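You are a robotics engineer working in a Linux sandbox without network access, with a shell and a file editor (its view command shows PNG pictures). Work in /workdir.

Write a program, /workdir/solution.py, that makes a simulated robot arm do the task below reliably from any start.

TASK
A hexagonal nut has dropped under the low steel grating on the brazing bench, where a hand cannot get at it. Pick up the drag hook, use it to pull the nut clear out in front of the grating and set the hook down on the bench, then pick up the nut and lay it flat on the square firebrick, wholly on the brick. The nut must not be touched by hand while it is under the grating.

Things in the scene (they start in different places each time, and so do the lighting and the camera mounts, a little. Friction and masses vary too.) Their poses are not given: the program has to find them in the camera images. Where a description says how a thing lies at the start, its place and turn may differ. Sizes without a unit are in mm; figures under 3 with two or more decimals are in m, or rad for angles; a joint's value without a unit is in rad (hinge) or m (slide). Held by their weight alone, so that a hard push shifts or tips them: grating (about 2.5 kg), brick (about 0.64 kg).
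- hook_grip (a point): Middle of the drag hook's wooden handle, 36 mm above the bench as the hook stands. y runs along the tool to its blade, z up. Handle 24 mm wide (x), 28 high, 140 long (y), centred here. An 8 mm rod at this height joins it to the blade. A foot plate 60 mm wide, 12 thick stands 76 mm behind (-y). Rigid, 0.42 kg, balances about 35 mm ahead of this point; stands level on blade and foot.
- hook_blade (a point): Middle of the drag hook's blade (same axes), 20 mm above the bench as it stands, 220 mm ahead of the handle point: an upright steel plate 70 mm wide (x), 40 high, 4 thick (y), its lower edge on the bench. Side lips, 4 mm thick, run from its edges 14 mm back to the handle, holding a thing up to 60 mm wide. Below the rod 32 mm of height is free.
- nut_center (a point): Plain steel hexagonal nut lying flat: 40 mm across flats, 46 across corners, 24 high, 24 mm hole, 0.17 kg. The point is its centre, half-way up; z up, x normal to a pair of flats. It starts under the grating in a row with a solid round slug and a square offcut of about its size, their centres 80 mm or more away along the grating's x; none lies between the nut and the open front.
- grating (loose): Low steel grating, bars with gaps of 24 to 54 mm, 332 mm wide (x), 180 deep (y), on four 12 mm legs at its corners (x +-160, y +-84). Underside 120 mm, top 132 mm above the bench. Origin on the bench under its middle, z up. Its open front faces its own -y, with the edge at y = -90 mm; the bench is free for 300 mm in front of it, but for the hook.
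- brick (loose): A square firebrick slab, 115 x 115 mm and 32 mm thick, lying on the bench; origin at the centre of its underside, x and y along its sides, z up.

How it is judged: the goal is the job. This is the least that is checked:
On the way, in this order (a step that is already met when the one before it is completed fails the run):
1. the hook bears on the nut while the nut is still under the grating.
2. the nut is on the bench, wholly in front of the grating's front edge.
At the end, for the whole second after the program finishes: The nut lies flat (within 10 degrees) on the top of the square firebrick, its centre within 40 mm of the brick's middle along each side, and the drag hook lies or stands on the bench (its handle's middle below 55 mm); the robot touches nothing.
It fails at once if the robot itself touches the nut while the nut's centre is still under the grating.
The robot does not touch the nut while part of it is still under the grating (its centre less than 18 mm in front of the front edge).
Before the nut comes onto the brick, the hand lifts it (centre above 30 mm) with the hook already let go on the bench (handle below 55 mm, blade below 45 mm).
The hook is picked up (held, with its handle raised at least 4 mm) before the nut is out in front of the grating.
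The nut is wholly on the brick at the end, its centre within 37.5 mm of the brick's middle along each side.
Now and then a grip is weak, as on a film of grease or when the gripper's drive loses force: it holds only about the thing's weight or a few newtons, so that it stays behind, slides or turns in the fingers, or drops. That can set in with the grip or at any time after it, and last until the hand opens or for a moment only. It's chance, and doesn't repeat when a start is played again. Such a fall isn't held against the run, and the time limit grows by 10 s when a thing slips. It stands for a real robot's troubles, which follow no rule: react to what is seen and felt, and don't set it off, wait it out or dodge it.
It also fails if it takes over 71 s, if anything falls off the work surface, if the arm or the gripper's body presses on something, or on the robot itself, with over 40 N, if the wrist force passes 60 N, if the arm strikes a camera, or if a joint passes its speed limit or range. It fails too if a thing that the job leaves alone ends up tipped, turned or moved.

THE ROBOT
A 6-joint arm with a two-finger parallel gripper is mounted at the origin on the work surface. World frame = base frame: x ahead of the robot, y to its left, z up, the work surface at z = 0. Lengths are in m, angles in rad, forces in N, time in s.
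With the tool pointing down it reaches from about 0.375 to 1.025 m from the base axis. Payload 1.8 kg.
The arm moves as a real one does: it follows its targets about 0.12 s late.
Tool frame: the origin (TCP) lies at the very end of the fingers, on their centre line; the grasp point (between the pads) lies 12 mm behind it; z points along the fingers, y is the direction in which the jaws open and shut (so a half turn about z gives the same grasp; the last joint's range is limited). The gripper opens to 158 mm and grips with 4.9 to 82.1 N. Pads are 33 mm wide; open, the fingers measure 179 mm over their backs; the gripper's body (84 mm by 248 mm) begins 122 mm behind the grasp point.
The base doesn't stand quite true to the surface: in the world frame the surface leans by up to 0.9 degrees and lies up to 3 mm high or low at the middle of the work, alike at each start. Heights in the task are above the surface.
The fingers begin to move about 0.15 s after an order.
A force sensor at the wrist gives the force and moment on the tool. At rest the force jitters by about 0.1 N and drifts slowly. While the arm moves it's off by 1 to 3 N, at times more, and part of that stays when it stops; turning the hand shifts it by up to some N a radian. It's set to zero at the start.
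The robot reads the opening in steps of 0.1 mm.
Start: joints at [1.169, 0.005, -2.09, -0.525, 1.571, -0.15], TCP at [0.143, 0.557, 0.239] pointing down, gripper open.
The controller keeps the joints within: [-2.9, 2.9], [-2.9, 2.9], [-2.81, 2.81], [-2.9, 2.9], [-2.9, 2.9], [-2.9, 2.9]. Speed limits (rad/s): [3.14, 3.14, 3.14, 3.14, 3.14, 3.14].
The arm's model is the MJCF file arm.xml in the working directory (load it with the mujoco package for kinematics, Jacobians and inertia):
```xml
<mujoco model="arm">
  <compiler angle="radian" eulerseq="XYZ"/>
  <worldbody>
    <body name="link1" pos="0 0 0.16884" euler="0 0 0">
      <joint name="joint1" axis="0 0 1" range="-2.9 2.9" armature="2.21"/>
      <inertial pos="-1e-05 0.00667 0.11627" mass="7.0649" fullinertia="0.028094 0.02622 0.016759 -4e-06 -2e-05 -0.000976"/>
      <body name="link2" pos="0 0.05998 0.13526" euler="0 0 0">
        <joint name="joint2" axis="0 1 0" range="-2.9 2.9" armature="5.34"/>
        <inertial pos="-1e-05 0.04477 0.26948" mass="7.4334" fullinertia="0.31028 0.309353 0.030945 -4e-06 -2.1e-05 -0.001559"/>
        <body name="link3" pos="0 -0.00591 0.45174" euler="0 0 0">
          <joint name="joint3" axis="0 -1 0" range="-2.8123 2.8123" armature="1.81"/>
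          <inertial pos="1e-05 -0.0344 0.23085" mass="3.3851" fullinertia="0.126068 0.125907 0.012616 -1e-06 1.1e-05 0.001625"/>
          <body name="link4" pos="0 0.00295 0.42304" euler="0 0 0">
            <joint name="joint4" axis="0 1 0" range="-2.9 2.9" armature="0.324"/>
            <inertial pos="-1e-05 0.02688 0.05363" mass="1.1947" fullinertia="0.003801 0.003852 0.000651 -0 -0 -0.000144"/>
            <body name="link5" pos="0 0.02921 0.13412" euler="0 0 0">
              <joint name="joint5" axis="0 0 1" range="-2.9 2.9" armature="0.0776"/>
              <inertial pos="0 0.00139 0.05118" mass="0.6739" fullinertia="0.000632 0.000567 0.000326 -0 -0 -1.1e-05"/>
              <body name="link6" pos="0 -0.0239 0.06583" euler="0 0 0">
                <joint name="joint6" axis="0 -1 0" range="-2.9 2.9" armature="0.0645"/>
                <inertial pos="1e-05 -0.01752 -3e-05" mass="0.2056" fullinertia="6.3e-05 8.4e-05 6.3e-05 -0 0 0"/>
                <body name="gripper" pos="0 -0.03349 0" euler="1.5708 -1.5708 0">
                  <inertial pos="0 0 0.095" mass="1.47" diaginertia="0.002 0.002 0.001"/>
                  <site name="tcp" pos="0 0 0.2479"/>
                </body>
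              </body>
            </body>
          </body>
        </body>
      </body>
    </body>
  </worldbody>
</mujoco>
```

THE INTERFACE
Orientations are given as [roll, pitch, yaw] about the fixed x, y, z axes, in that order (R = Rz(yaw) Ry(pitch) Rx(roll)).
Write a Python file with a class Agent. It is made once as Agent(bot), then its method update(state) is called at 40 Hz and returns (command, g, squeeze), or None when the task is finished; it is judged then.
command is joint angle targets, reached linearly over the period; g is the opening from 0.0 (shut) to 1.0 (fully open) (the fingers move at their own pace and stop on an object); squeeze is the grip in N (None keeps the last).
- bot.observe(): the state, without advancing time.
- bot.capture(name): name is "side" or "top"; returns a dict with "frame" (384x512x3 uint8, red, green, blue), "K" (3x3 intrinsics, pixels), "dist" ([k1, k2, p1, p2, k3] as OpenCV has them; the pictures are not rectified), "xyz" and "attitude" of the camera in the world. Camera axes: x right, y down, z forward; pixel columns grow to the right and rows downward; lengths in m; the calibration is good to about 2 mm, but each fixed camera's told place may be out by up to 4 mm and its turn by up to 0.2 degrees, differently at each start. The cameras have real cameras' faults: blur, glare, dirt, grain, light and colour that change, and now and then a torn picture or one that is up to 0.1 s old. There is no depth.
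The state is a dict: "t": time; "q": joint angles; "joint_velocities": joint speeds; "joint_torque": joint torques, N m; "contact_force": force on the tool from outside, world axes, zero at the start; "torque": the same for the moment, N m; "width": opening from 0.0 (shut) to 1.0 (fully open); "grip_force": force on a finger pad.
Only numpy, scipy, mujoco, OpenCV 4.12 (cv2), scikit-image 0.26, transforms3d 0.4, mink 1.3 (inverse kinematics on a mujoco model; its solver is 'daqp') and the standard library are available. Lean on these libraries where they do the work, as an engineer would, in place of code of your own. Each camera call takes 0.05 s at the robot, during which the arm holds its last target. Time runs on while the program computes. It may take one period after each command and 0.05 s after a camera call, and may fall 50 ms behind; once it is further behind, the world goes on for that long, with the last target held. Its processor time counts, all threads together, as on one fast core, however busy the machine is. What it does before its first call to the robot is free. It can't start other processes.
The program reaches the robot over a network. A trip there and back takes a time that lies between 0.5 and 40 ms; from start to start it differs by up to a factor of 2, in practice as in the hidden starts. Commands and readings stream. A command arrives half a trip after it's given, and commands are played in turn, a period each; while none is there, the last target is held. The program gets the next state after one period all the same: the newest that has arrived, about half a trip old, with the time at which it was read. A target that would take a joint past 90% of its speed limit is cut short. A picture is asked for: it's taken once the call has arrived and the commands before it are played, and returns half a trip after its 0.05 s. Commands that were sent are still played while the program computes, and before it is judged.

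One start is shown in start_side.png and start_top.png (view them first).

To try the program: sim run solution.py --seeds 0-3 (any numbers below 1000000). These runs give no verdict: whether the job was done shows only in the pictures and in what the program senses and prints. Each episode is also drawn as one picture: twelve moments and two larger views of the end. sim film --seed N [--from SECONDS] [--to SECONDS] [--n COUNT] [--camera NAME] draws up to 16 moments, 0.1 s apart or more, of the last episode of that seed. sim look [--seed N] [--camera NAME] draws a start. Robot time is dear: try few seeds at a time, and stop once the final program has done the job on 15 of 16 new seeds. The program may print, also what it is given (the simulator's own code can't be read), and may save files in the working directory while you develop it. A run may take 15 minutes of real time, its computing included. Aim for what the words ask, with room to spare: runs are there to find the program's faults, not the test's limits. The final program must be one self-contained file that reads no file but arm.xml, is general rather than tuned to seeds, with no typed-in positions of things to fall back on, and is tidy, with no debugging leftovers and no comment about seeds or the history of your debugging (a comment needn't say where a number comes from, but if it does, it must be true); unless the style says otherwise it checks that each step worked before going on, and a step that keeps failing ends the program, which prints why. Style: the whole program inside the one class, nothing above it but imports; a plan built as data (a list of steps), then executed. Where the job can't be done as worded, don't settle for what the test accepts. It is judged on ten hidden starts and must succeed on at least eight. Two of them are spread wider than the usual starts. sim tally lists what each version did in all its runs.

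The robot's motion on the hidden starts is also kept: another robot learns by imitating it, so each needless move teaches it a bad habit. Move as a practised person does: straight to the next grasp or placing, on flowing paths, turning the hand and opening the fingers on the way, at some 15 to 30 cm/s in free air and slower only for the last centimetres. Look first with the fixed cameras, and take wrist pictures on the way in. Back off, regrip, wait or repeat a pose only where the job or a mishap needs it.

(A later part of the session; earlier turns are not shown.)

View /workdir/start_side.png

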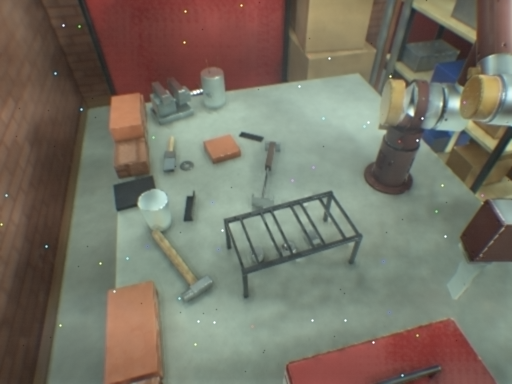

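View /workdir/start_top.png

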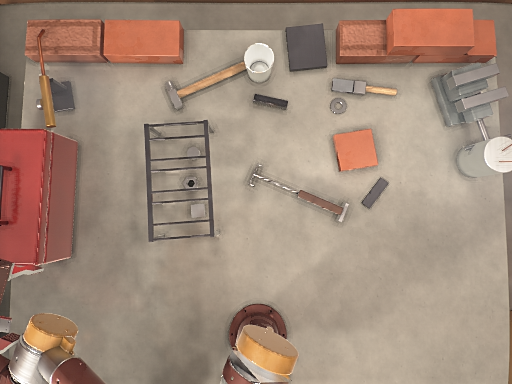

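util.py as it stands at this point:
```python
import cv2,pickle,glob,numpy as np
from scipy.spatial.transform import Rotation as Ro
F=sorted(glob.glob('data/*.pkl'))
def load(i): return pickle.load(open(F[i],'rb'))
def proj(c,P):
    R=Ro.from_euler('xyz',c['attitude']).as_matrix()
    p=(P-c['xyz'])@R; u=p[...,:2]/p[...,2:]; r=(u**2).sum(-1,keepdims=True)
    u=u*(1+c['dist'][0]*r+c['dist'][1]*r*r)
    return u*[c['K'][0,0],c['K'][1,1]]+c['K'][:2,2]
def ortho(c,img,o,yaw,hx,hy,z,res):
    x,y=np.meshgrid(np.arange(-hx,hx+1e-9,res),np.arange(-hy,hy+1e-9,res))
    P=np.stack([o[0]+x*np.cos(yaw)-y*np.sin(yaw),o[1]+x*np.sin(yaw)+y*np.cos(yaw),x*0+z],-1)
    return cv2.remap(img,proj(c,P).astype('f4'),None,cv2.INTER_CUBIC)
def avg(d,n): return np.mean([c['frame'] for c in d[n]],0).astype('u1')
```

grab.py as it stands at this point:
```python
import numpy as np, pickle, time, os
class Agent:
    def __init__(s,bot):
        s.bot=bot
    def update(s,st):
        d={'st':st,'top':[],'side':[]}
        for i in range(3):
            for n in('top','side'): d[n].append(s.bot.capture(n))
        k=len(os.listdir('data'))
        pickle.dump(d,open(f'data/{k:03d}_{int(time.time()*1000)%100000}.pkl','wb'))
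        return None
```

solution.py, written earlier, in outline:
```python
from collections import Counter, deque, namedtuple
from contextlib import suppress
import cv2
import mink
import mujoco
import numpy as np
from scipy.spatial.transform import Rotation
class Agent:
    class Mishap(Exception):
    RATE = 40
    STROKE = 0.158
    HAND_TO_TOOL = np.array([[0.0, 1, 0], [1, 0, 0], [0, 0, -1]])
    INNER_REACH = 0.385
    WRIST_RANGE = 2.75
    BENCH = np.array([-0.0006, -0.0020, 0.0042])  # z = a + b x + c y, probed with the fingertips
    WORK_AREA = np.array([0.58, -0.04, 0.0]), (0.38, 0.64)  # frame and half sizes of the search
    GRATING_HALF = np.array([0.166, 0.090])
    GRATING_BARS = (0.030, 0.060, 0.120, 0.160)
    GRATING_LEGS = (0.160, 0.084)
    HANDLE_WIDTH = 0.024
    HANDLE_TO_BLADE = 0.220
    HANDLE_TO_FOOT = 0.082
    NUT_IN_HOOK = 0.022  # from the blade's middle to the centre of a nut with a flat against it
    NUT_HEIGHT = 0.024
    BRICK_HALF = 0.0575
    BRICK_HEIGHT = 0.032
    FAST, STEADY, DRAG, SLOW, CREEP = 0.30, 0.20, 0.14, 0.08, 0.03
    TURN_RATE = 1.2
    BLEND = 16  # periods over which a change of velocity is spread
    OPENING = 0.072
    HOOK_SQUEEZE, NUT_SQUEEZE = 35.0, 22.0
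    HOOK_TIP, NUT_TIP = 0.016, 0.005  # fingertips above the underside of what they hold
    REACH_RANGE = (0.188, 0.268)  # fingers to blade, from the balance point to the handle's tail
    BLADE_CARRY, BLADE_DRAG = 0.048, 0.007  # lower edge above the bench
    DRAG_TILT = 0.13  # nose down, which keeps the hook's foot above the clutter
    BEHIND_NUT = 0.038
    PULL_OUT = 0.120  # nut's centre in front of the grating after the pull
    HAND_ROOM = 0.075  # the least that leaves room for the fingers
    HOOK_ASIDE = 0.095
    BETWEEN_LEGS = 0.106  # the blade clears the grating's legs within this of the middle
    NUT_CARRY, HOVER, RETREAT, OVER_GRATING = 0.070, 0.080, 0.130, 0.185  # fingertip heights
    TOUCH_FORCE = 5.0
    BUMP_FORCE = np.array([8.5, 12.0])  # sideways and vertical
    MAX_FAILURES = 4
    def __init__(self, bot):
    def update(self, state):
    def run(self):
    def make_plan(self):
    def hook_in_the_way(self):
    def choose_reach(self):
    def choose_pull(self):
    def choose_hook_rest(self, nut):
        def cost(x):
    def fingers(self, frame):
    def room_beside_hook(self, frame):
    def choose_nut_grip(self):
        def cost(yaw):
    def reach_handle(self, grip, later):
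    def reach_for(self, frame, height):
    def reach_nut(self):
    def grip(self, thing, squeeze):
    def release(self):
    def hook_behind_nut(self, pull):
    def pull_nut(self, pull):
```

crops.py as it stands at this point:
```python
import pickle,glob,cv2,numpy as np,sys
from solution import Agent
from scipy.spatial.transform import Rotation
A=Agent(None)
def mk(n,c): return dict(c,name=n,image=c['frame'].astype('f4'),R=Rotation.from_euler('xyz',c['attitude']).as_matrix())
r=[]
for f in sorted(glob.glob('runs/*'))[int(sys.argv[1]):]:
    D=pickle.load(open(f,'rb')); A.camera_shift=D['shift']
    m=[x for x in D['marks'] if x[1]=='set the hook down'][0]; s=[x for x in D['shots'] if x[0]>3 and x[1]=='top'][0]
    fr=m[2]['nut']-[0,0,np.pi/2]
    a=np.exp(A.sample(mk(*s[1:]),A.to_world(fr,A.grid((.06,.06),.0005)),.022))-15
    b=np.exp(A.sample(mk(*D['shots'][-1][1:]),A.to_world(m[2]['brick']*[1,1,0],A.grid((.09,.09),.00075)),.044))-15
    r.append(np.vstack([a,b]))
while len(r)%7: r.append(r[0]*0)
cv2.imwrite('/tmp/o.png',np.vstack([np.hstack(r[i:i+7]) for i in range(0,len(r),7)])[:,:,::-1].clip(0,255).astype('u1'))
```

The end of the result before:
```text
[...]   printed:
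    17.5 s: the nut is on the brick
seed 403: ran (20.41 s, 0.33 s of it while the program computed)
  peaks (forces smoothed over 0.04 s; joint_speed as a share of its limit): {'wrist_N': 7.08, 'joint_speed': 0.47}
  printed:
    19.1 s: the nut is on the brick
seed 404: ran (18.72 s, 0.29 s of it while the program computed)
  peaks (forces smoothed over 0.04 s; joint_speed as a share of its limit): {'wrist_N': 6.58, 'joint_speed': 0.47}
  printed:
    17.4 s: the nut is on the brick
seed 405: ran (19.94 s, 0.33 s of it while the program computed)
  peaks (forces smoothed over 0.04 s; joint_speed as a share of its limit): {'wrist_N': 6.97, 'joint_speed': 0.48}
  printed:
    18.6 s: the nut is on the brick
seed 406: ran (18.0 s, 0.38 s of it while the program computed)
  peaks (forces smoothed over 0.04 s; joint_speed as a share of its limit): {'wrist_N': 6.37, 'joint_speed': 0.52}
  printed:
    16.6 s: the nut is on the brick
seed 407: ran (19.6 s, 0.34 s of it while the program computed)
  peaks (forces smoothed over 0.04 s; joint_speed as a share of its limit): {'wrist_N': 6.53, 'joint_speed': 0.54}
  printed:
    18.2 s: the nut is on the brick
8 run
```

```bash
cd /workdir; sim run solution.py --seeds 408-415 | grep -v drawn; sim tally | tail -8; python - <<'E'
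import cv2,glob,numpy as np
ims=[]
for s in range(400,416):
    a=cv2.imread(glob.glob(f'pics/film_*_{s}.png')[0]); t=a[740:1010,130:560]; b=a[790:1060,730:1010]
    im=np.hstack([t,b]); cv2.putText(im,str(s),(5,25),0,.8,(0,255,0),2); ims.append(im)
ims+= [ims[0]*0]*2
cv2.imwrite('/tmp/o.png',np.vstack([np.hstack(ims[i:i+3]) for i in range(0,18,3)]))
E
```

View /tmp/o.png

```text
seed 408: ran (19.32 s, 0.41 s of it while the program computed)
  peaks (forces smoothed over 0.04 s; joint_speed as a share of its limit): {'wrist_N': 6.48, 'joint_speed': 0.47}
  printed:
    18.0 s: the nut is on the brick
seed 409: ran (19.36 s, 0.38 s of it while the program computed)
  peaks (forces smoothed over 0.04 s; joint_speed as a share of its limit): {'wrist_N': 6.35, 'joint_speed': 0.47}
  printed:
    18.0 s: the nut is on the brick
seed 410: ran (18.86 s, 0.38 s of it while the program computed)
  peaks (forces smoothed over 0.04 s; joint_speed as a share of its limit): {'wrist_N': 6.39, 'joint_speed': 0.45}
  printed:
    17.5 s: the nut is on the brick
seed 411: ran (25.89 s, 0.64 s of it while the program computed)
  peaks (forces smoothed over 0.04 s; joint_speed as a share of its limit): {'wrist_N': 10.9, 'joint_speed': 0.23}
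  printed:
    10.6 s: could not set the hook down: the hand bumped into something (11 N)
    24.5 s: the nut is on the brick
seed 412: ran (22.28 s, 0.44 s of it while the program computed)
  peaks (forces smoothed over 0.04 s; joint_speed as a share of its limit): {'wrist_N': 6.45, 'joint_speed': 0.48}
  printed:
    5.7 s: could not put the blade behind the nut: the hook is not in the fingers (they are 17 mm apart)
    20.9 s: the nut is on the brick
seed 413: ran (18.25 s, 0.34 s of it while the program computed)
  peaks (forces smoothed over 0.04 s; joint_speed as a share of its limit): {'wrist_N': 6.16, 'joint_speed': 0.48}
  printed:
    16.9 s: the nut is on the brick
seed 414: ran (20.86 s, 0.3 s of it while the program computed)
  peaks (forces smoothed over 0.04 s; joint_speed as a share of its limit): {'wrist_N': 6.26, 'joint_speed': 0.48}
  printed:
    14.0 s: could not carry the nut to the brick: the nut is not in the fingers (they are 35 mm apart)
    19.5 s: the nut is on the brick
seed 415: ran (20.38 s, 0.34 s of it while the program computed)
  peaks (forces smoothed over 0.04 s; joint_speed as a share of its limit): {'wrist_N': 6.55, 'joint_speed': 0.48}
  printed:
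    19.0 s: the nut is on the brick
8 run
version 16, inj_23.py: 1 runs, on seeds 23; peak wrist force 39 N, highest fall 13 mm, largest shift of a thing to be left alone 0 mm
version 17, inj_24.py: 1 runs, on seeds 24; peak wrist force 7 N, highest fall 46 mm, largest shift of a thing to be left alone 0 mm
version 18, inj_23.py: 1 runs, on seeds 23; peak wrist force 11 N, highest fall 13 mm, largest shift of a thing to be left alone 37 mm
version 19, inj_20.py: 1 runs, on seeds 20; peak wrist force 7 N, highest fall 18 mm, largest shift of a thing to be left alone 3 mm
version 20, inj_23.py: 1 runs, on seeds 23; peak wrist force 6 N, highest fall 13 mm, largest shift of a thing to be left alone 0 mm
version 21, inj_23.py: 1 runs, on seeds 23; peak wrist force 6 N, highest fall 13 mm, largest shift of a thing to be left alone 0 mm
version 22, solution.py: 8 runs, on seeds 200-207; peak wrist force 67 N, highest fall 0 mm, largest shift of a thing to be left alone 124 mm
version 23, solution.py as it stands: 17 runs, on seeds 205,400-415; peak wrist force 11 N, highest fall 0 mm, largest shift of a thing to be left alone 92 mm
```

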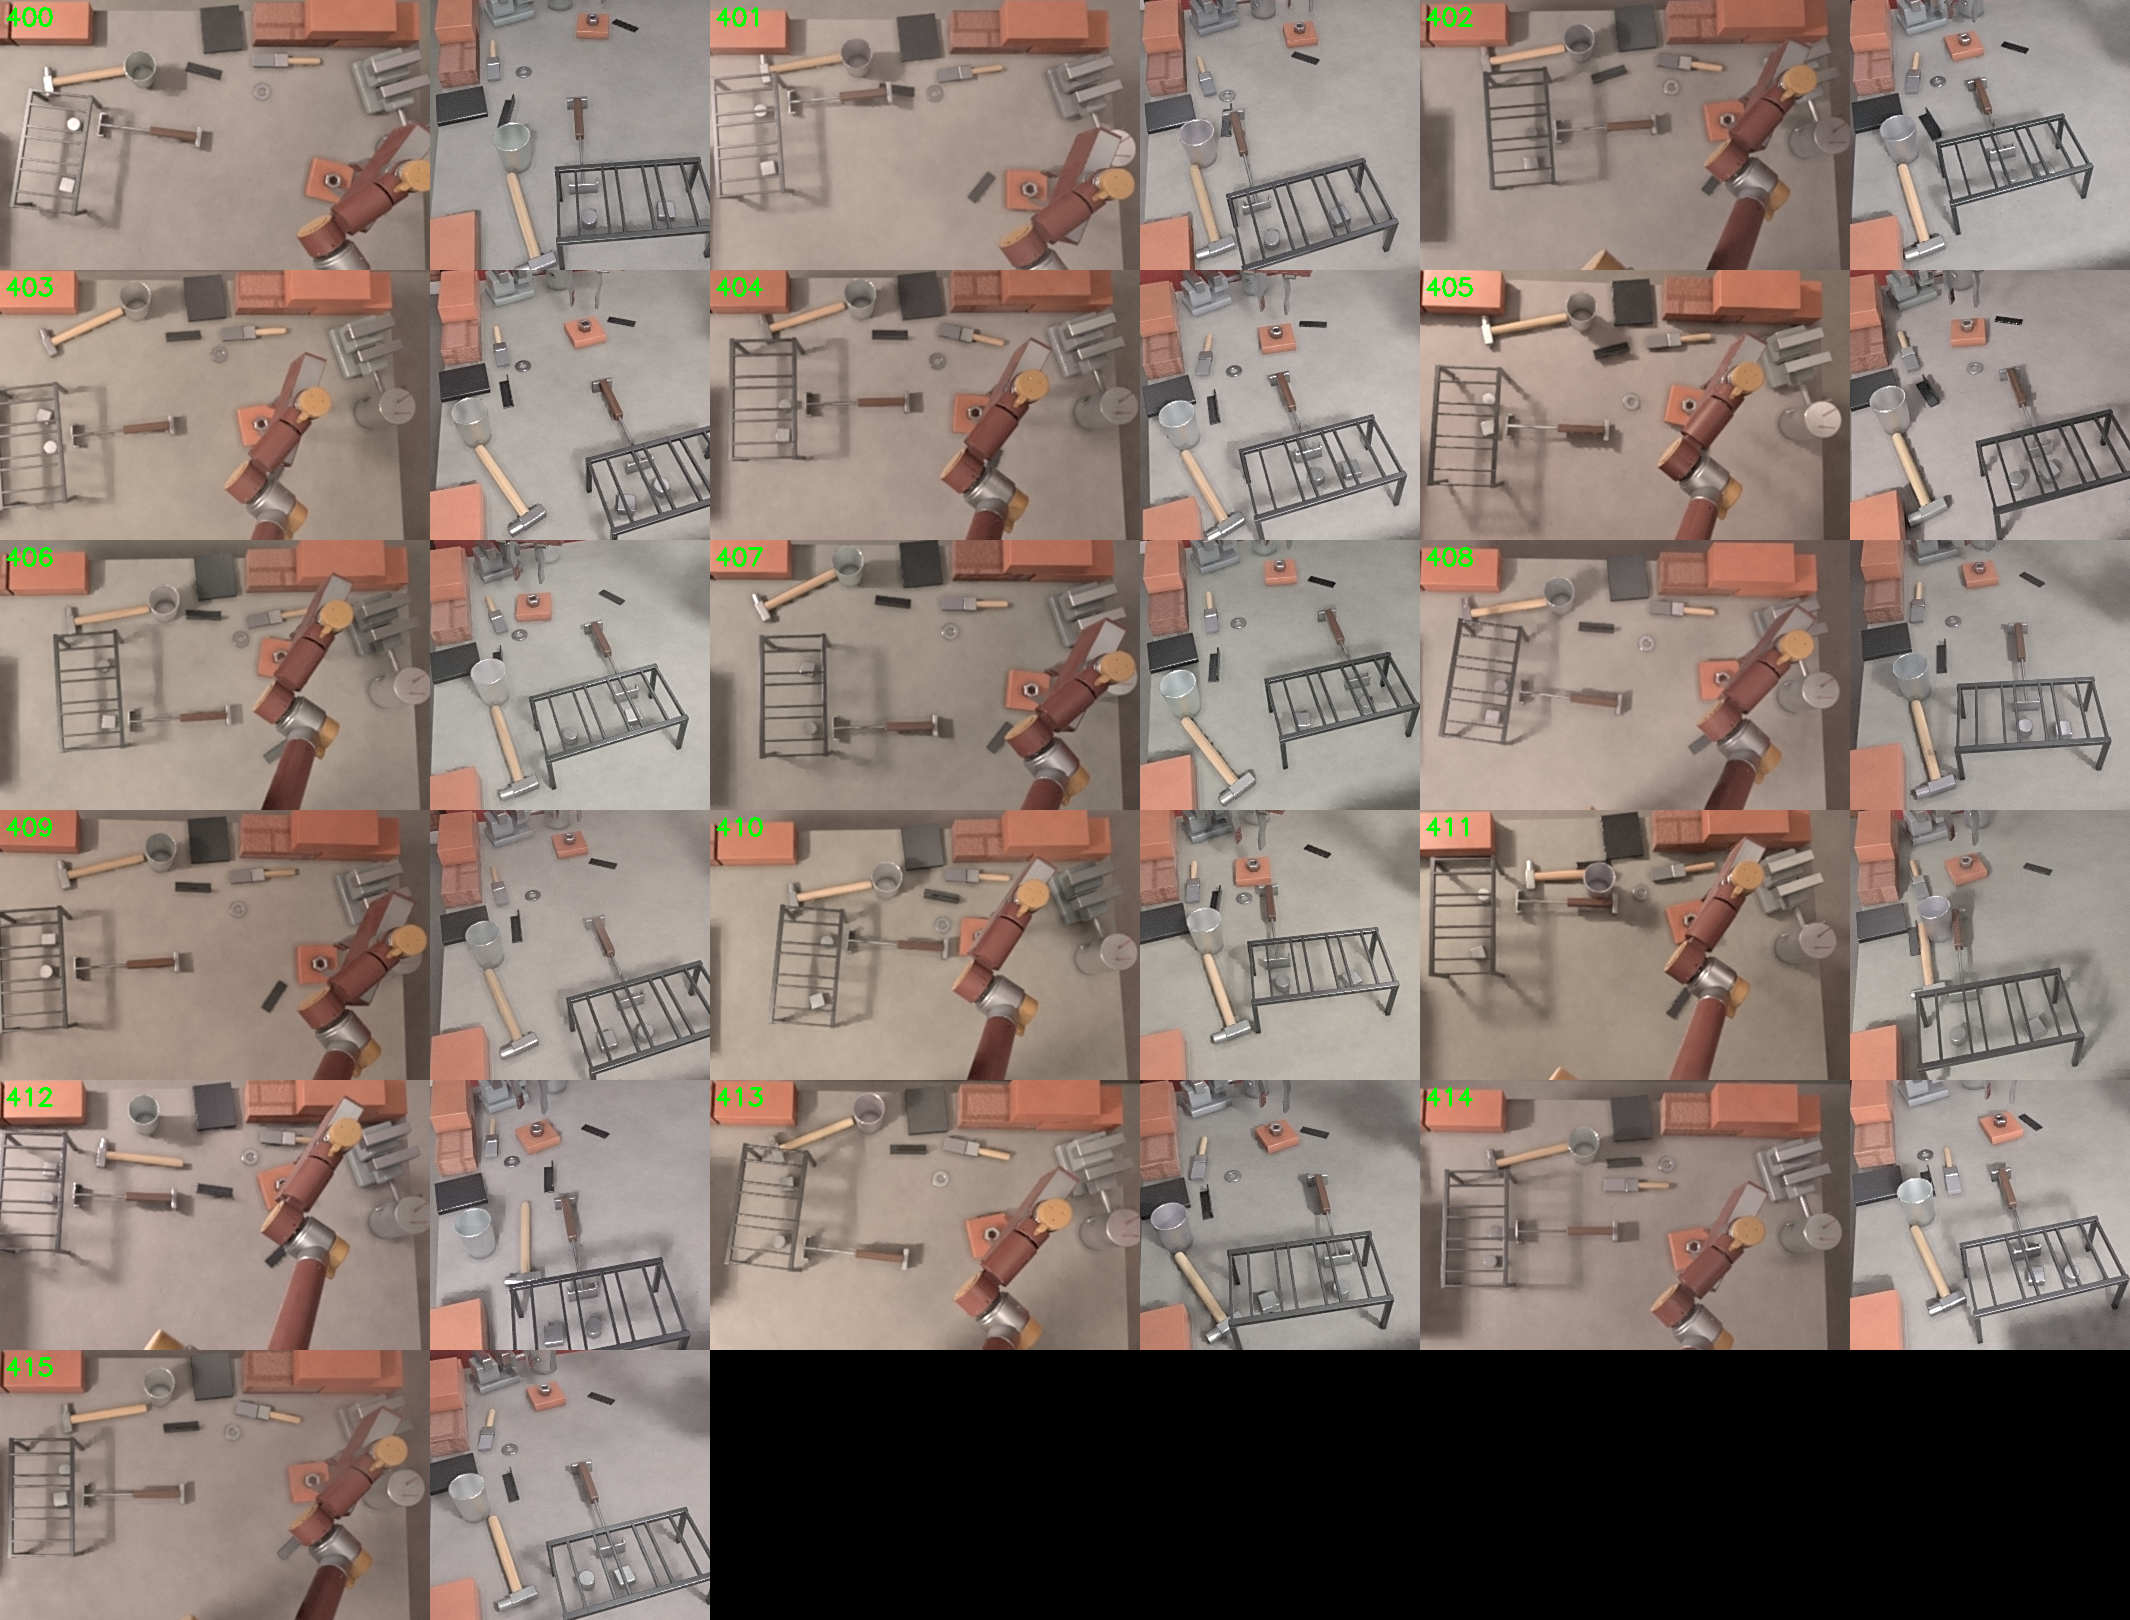

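```bash
cd /workdir; sim tally | cut -c1-200 | head -16; sim film --seed 411 --from 8 --to 12.5 --n 12 --camera top; sim film --seed 203 --from 0 --to 13 --n 16 --camera top; ls pics | grep -E "part|_203"
```

```text
versions 1-11: 86 runs
version 12, inj_20.py: 1 runs, on seeds 20; peak wrist force 7 N, highest fall 17 mm, largest shift of a thing to be left alone 2 mm
version 13, inj_21.py: 1 runs, on seeds 21; peak wrist force 17 N, highest fall 0 mm, largest shift of a thing to be left alone 0 mm
version 14, inj_22.py: 1 runs, on seeds 22; peak wrist force 6 N, highest fall 16 mm, largest shift of a thing to be left alone 0 mm
version 15, solution.py: 8 runs, on seeds 100-107; peak wrist force 7 N, highest fall 0 mm, largest shift of a thing to be left alone 0 mm
version 16, inj_23.py: 1 runs, on seeds 23; peak wrist force 39 N, highest fall 13 mm, largest shift of a thing to be left alone 0 mm
version 17, inj_24.py: 1 runs, on seeds 24; peak wrist force 7 N, highest fall 46 mm, largest shift of a thing to be left alone 0 mm
version 18, inj_23.py: 1 runs, on seeds 23; peak wrist force 11 N, highest fall 13 mm, largest shift of a thing to be left alone 37 mm
version 19, inj_20.py: 1 runs, on seeds 20; peak wrist force 7 N, highest fall 18 mm, largest shift of a thing to be left alone 3 mm
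version 20, inj_23.py: 1 runs, on seeds 23; peak wrist force 6 N, highest fall 13 mm, largest shift of a thing to be left alone 0 mm
version 21, inj_23.py: 1 runs, on seeds 23; peak wrist force 6 N, highest fall 13 mm, largest shift of a thing to be left alone 0 mm
version 22, solution.py: 8 runs, on seeds 200-207; peak wrist force 67 N, highest fall 0 mm, largest shift of a thing to be left alone 124 mm
version 23, solution.py as it stands: 17 runs, on seeds 205,400-415; peak wrist force 11 N, highest fall 0 mm, largest shift of a thing to be left alone 92 mm
picture: /workdir/pics/part_1_411.png
picture: /workdir/pics/part_2_203.png
film_70_203.png
part_0_205.png
part_1_411.png
part_2_203.png
```

View /workdir/pics/part_1_411.png

View /workdir/pics/film_70_203.png

```bash
cd /workdir; python - <<'E'
from util import *
from solution import Agent
class Bot:
    def capture(s,n): s.k+=1; return s.d[n][s.k%3]
b=Bot(); A=Agent(b); ims=[]; acc=[]
for i in range(len(F)):
    b.d=load(i); b.k=0; vs=A.capture(3); A.find_big_things(vs)
    G=A.grid((.27,.26),.0025)+[0,-.31]; im=(np.exp(A.sample(vs[0],A.to_world(A.grating,G),.01))-15).clip(0,255).astype('u1')
    px=lambda x,y:(int((x+.27)/.0025),int((y+.57)/.0025))
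    cv2.rectangle(im,px(-.166,-.39),px(.166,-.09),(0,255,0)); cv2.putText(im,str(i),(2,14),0,.5,(0,255,0)); ims.append(im)
ims+=[ims[0]*0]*5
cv2.imwrite('/tmp/o.png',np.vstack([np.hstack(ims[i:i+10]) for i in range(0,70,10)])[:,:,::-1])
E
```

View /tmp/o.png

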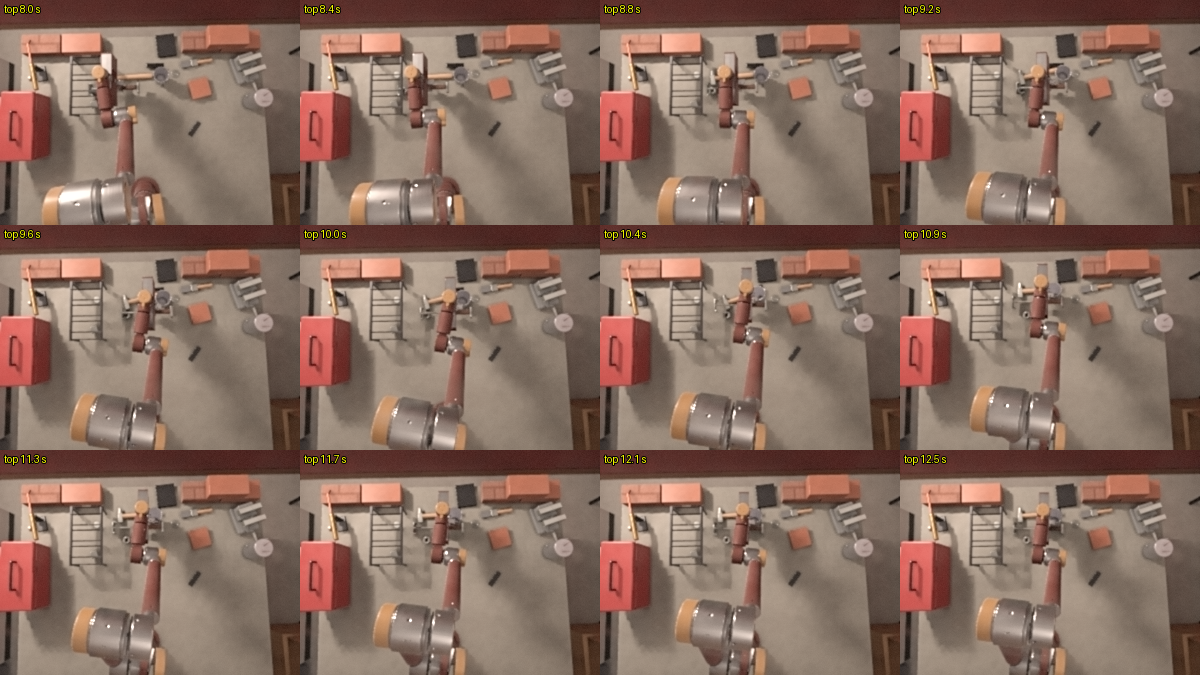

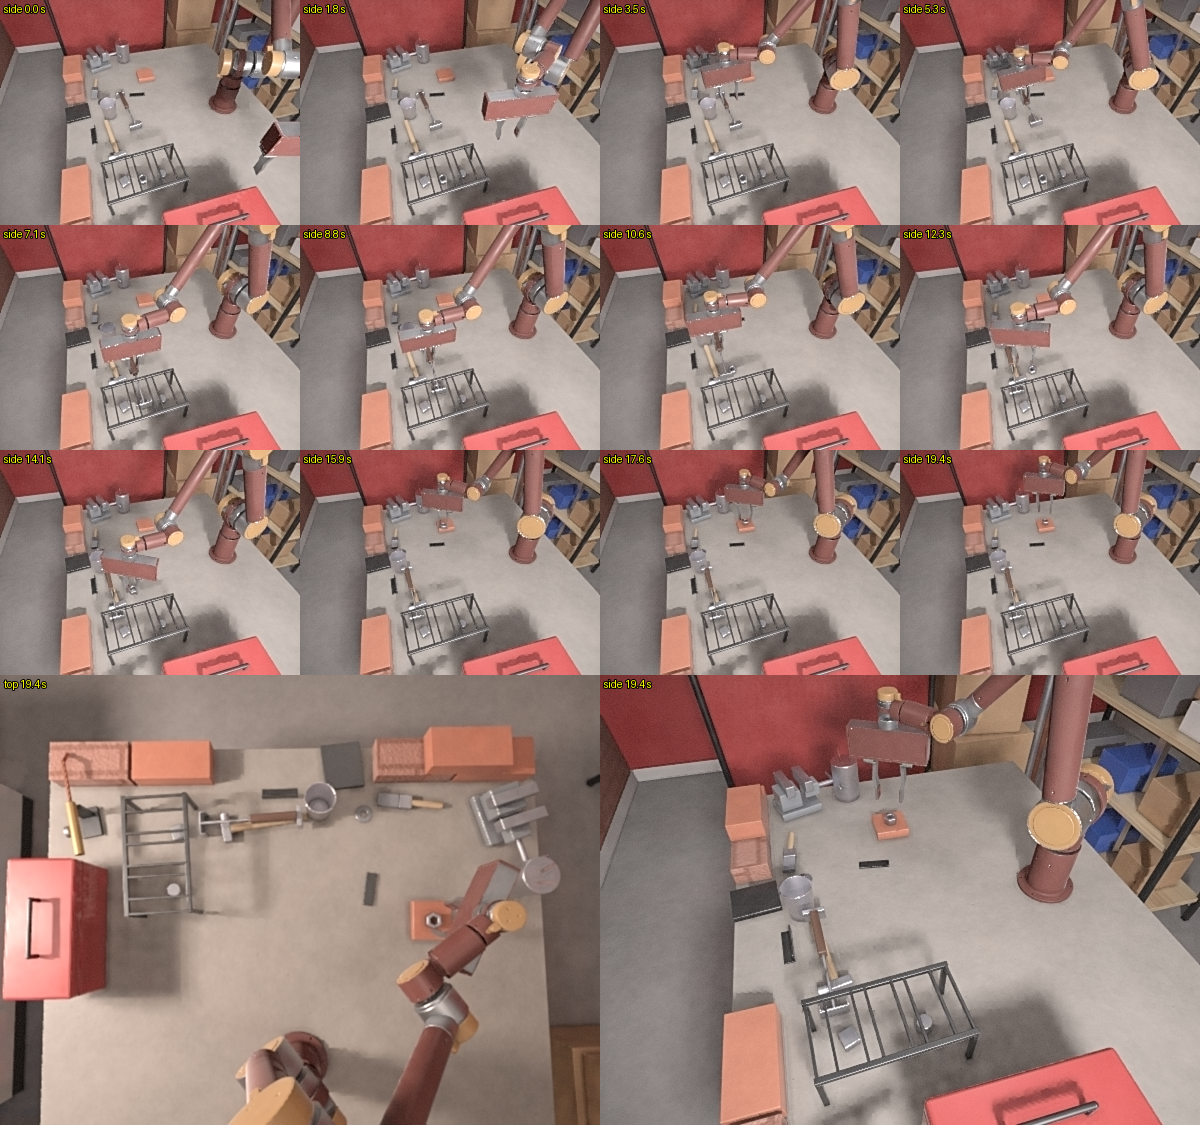

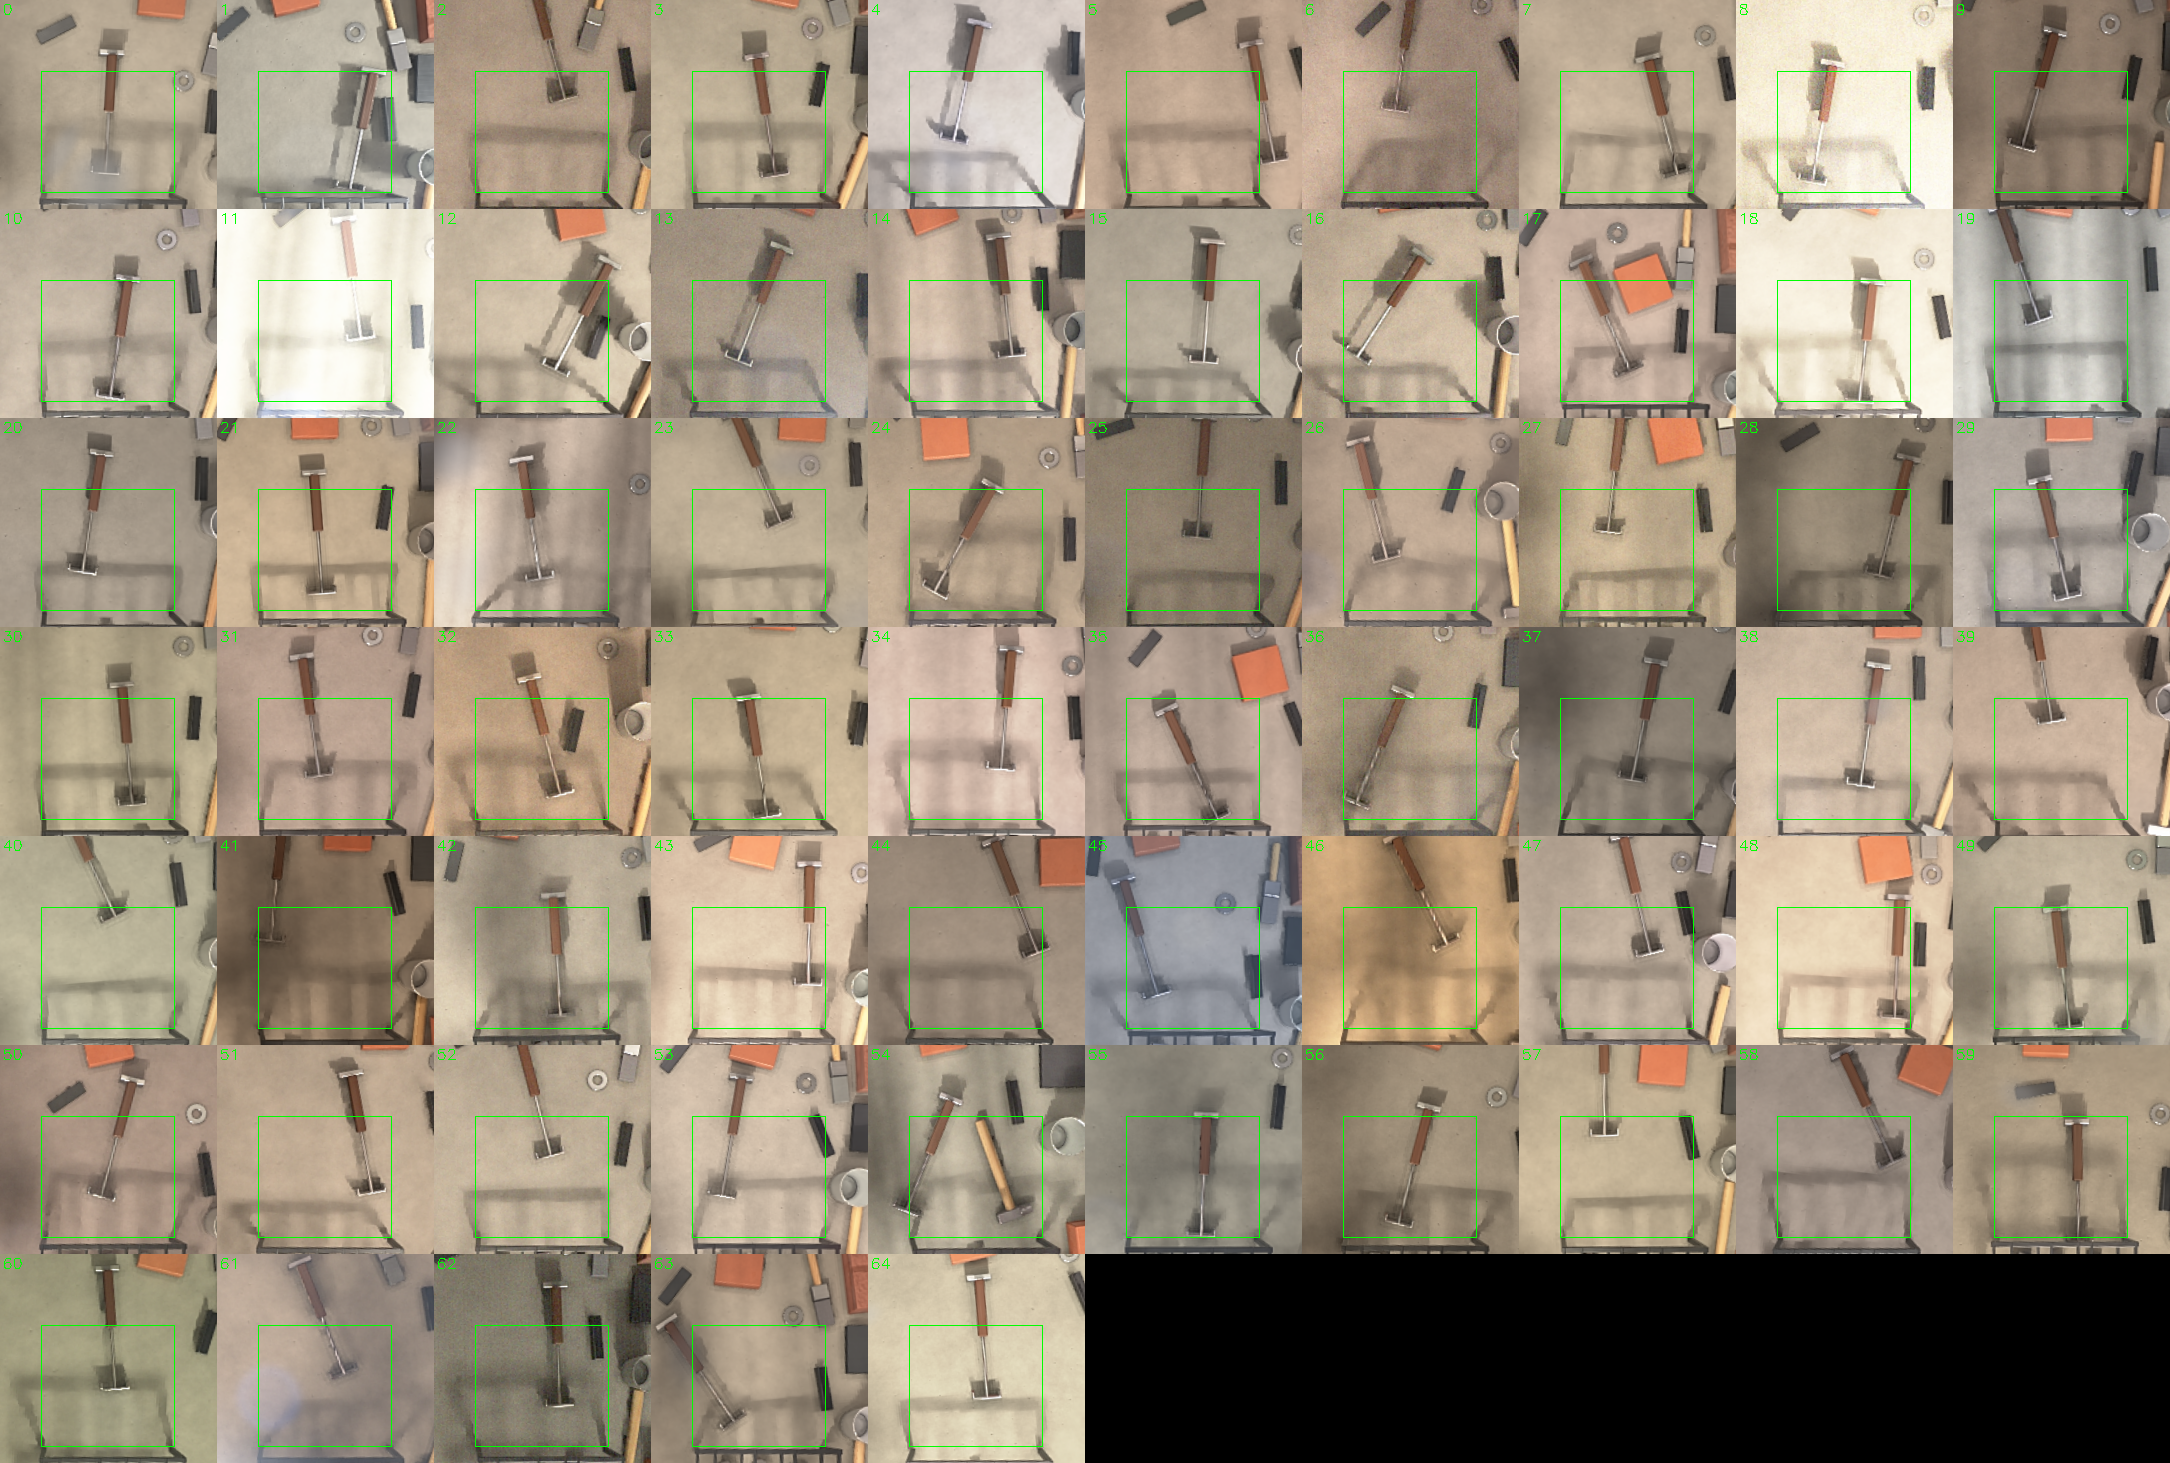

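```bash
cd /workdir; for s in 203 401 411 412; do sim run grab.py --seeds $s | grep -c ran; done; cat > t8.py <<'E'
from util import *
from solution import Agent
import pickle,os
class Bot:
    def capture(s,n): s.k+=1; return s.d[n][s.k%3]
b=Bot(); A=Agent(b); ims=[]
for i in (65,66,67,68,54,45,17,12,32,26,2,6,8,11,13,19,22,46,62,41,4,16,29,61):
    b.d=load(i); b.k=0; vs=A.capture(3); A.find_big_things(vs)
    G=A.grid((.3,.3),.003)+[0,-.36]; c=A.sample(vs[0],A.to_world(A.grating,G),.015); im=(np.exp(c)-15).clip(0,255).astype('u1')
    g=cv2.GaussianBlur(c.mean(2),(0,0),.9); e=np.hypot(cv2.Sobel(g,-1,1,0),cv2.Sobel(g,-1,0,1))/8
    t=np.maximum(*[np.abs(cv2.GaussianBlur(A.tint(c,.003,k),(0,0),1.5)) for k in(0,1)])
    ims.append(np.hstack([im,np.dstack([e*2000,e*2000,t*1000]).clip(0,255).astype('u1')]))
cv2.imwrite('/tmp/o.png',np.vstack([np.hstack(ims[i:i+4]) for i in range(0,24,4)])[:,:,::-1])
E
python t8.py
```

View /tmp/o.png

```text
1
1
1
1
```

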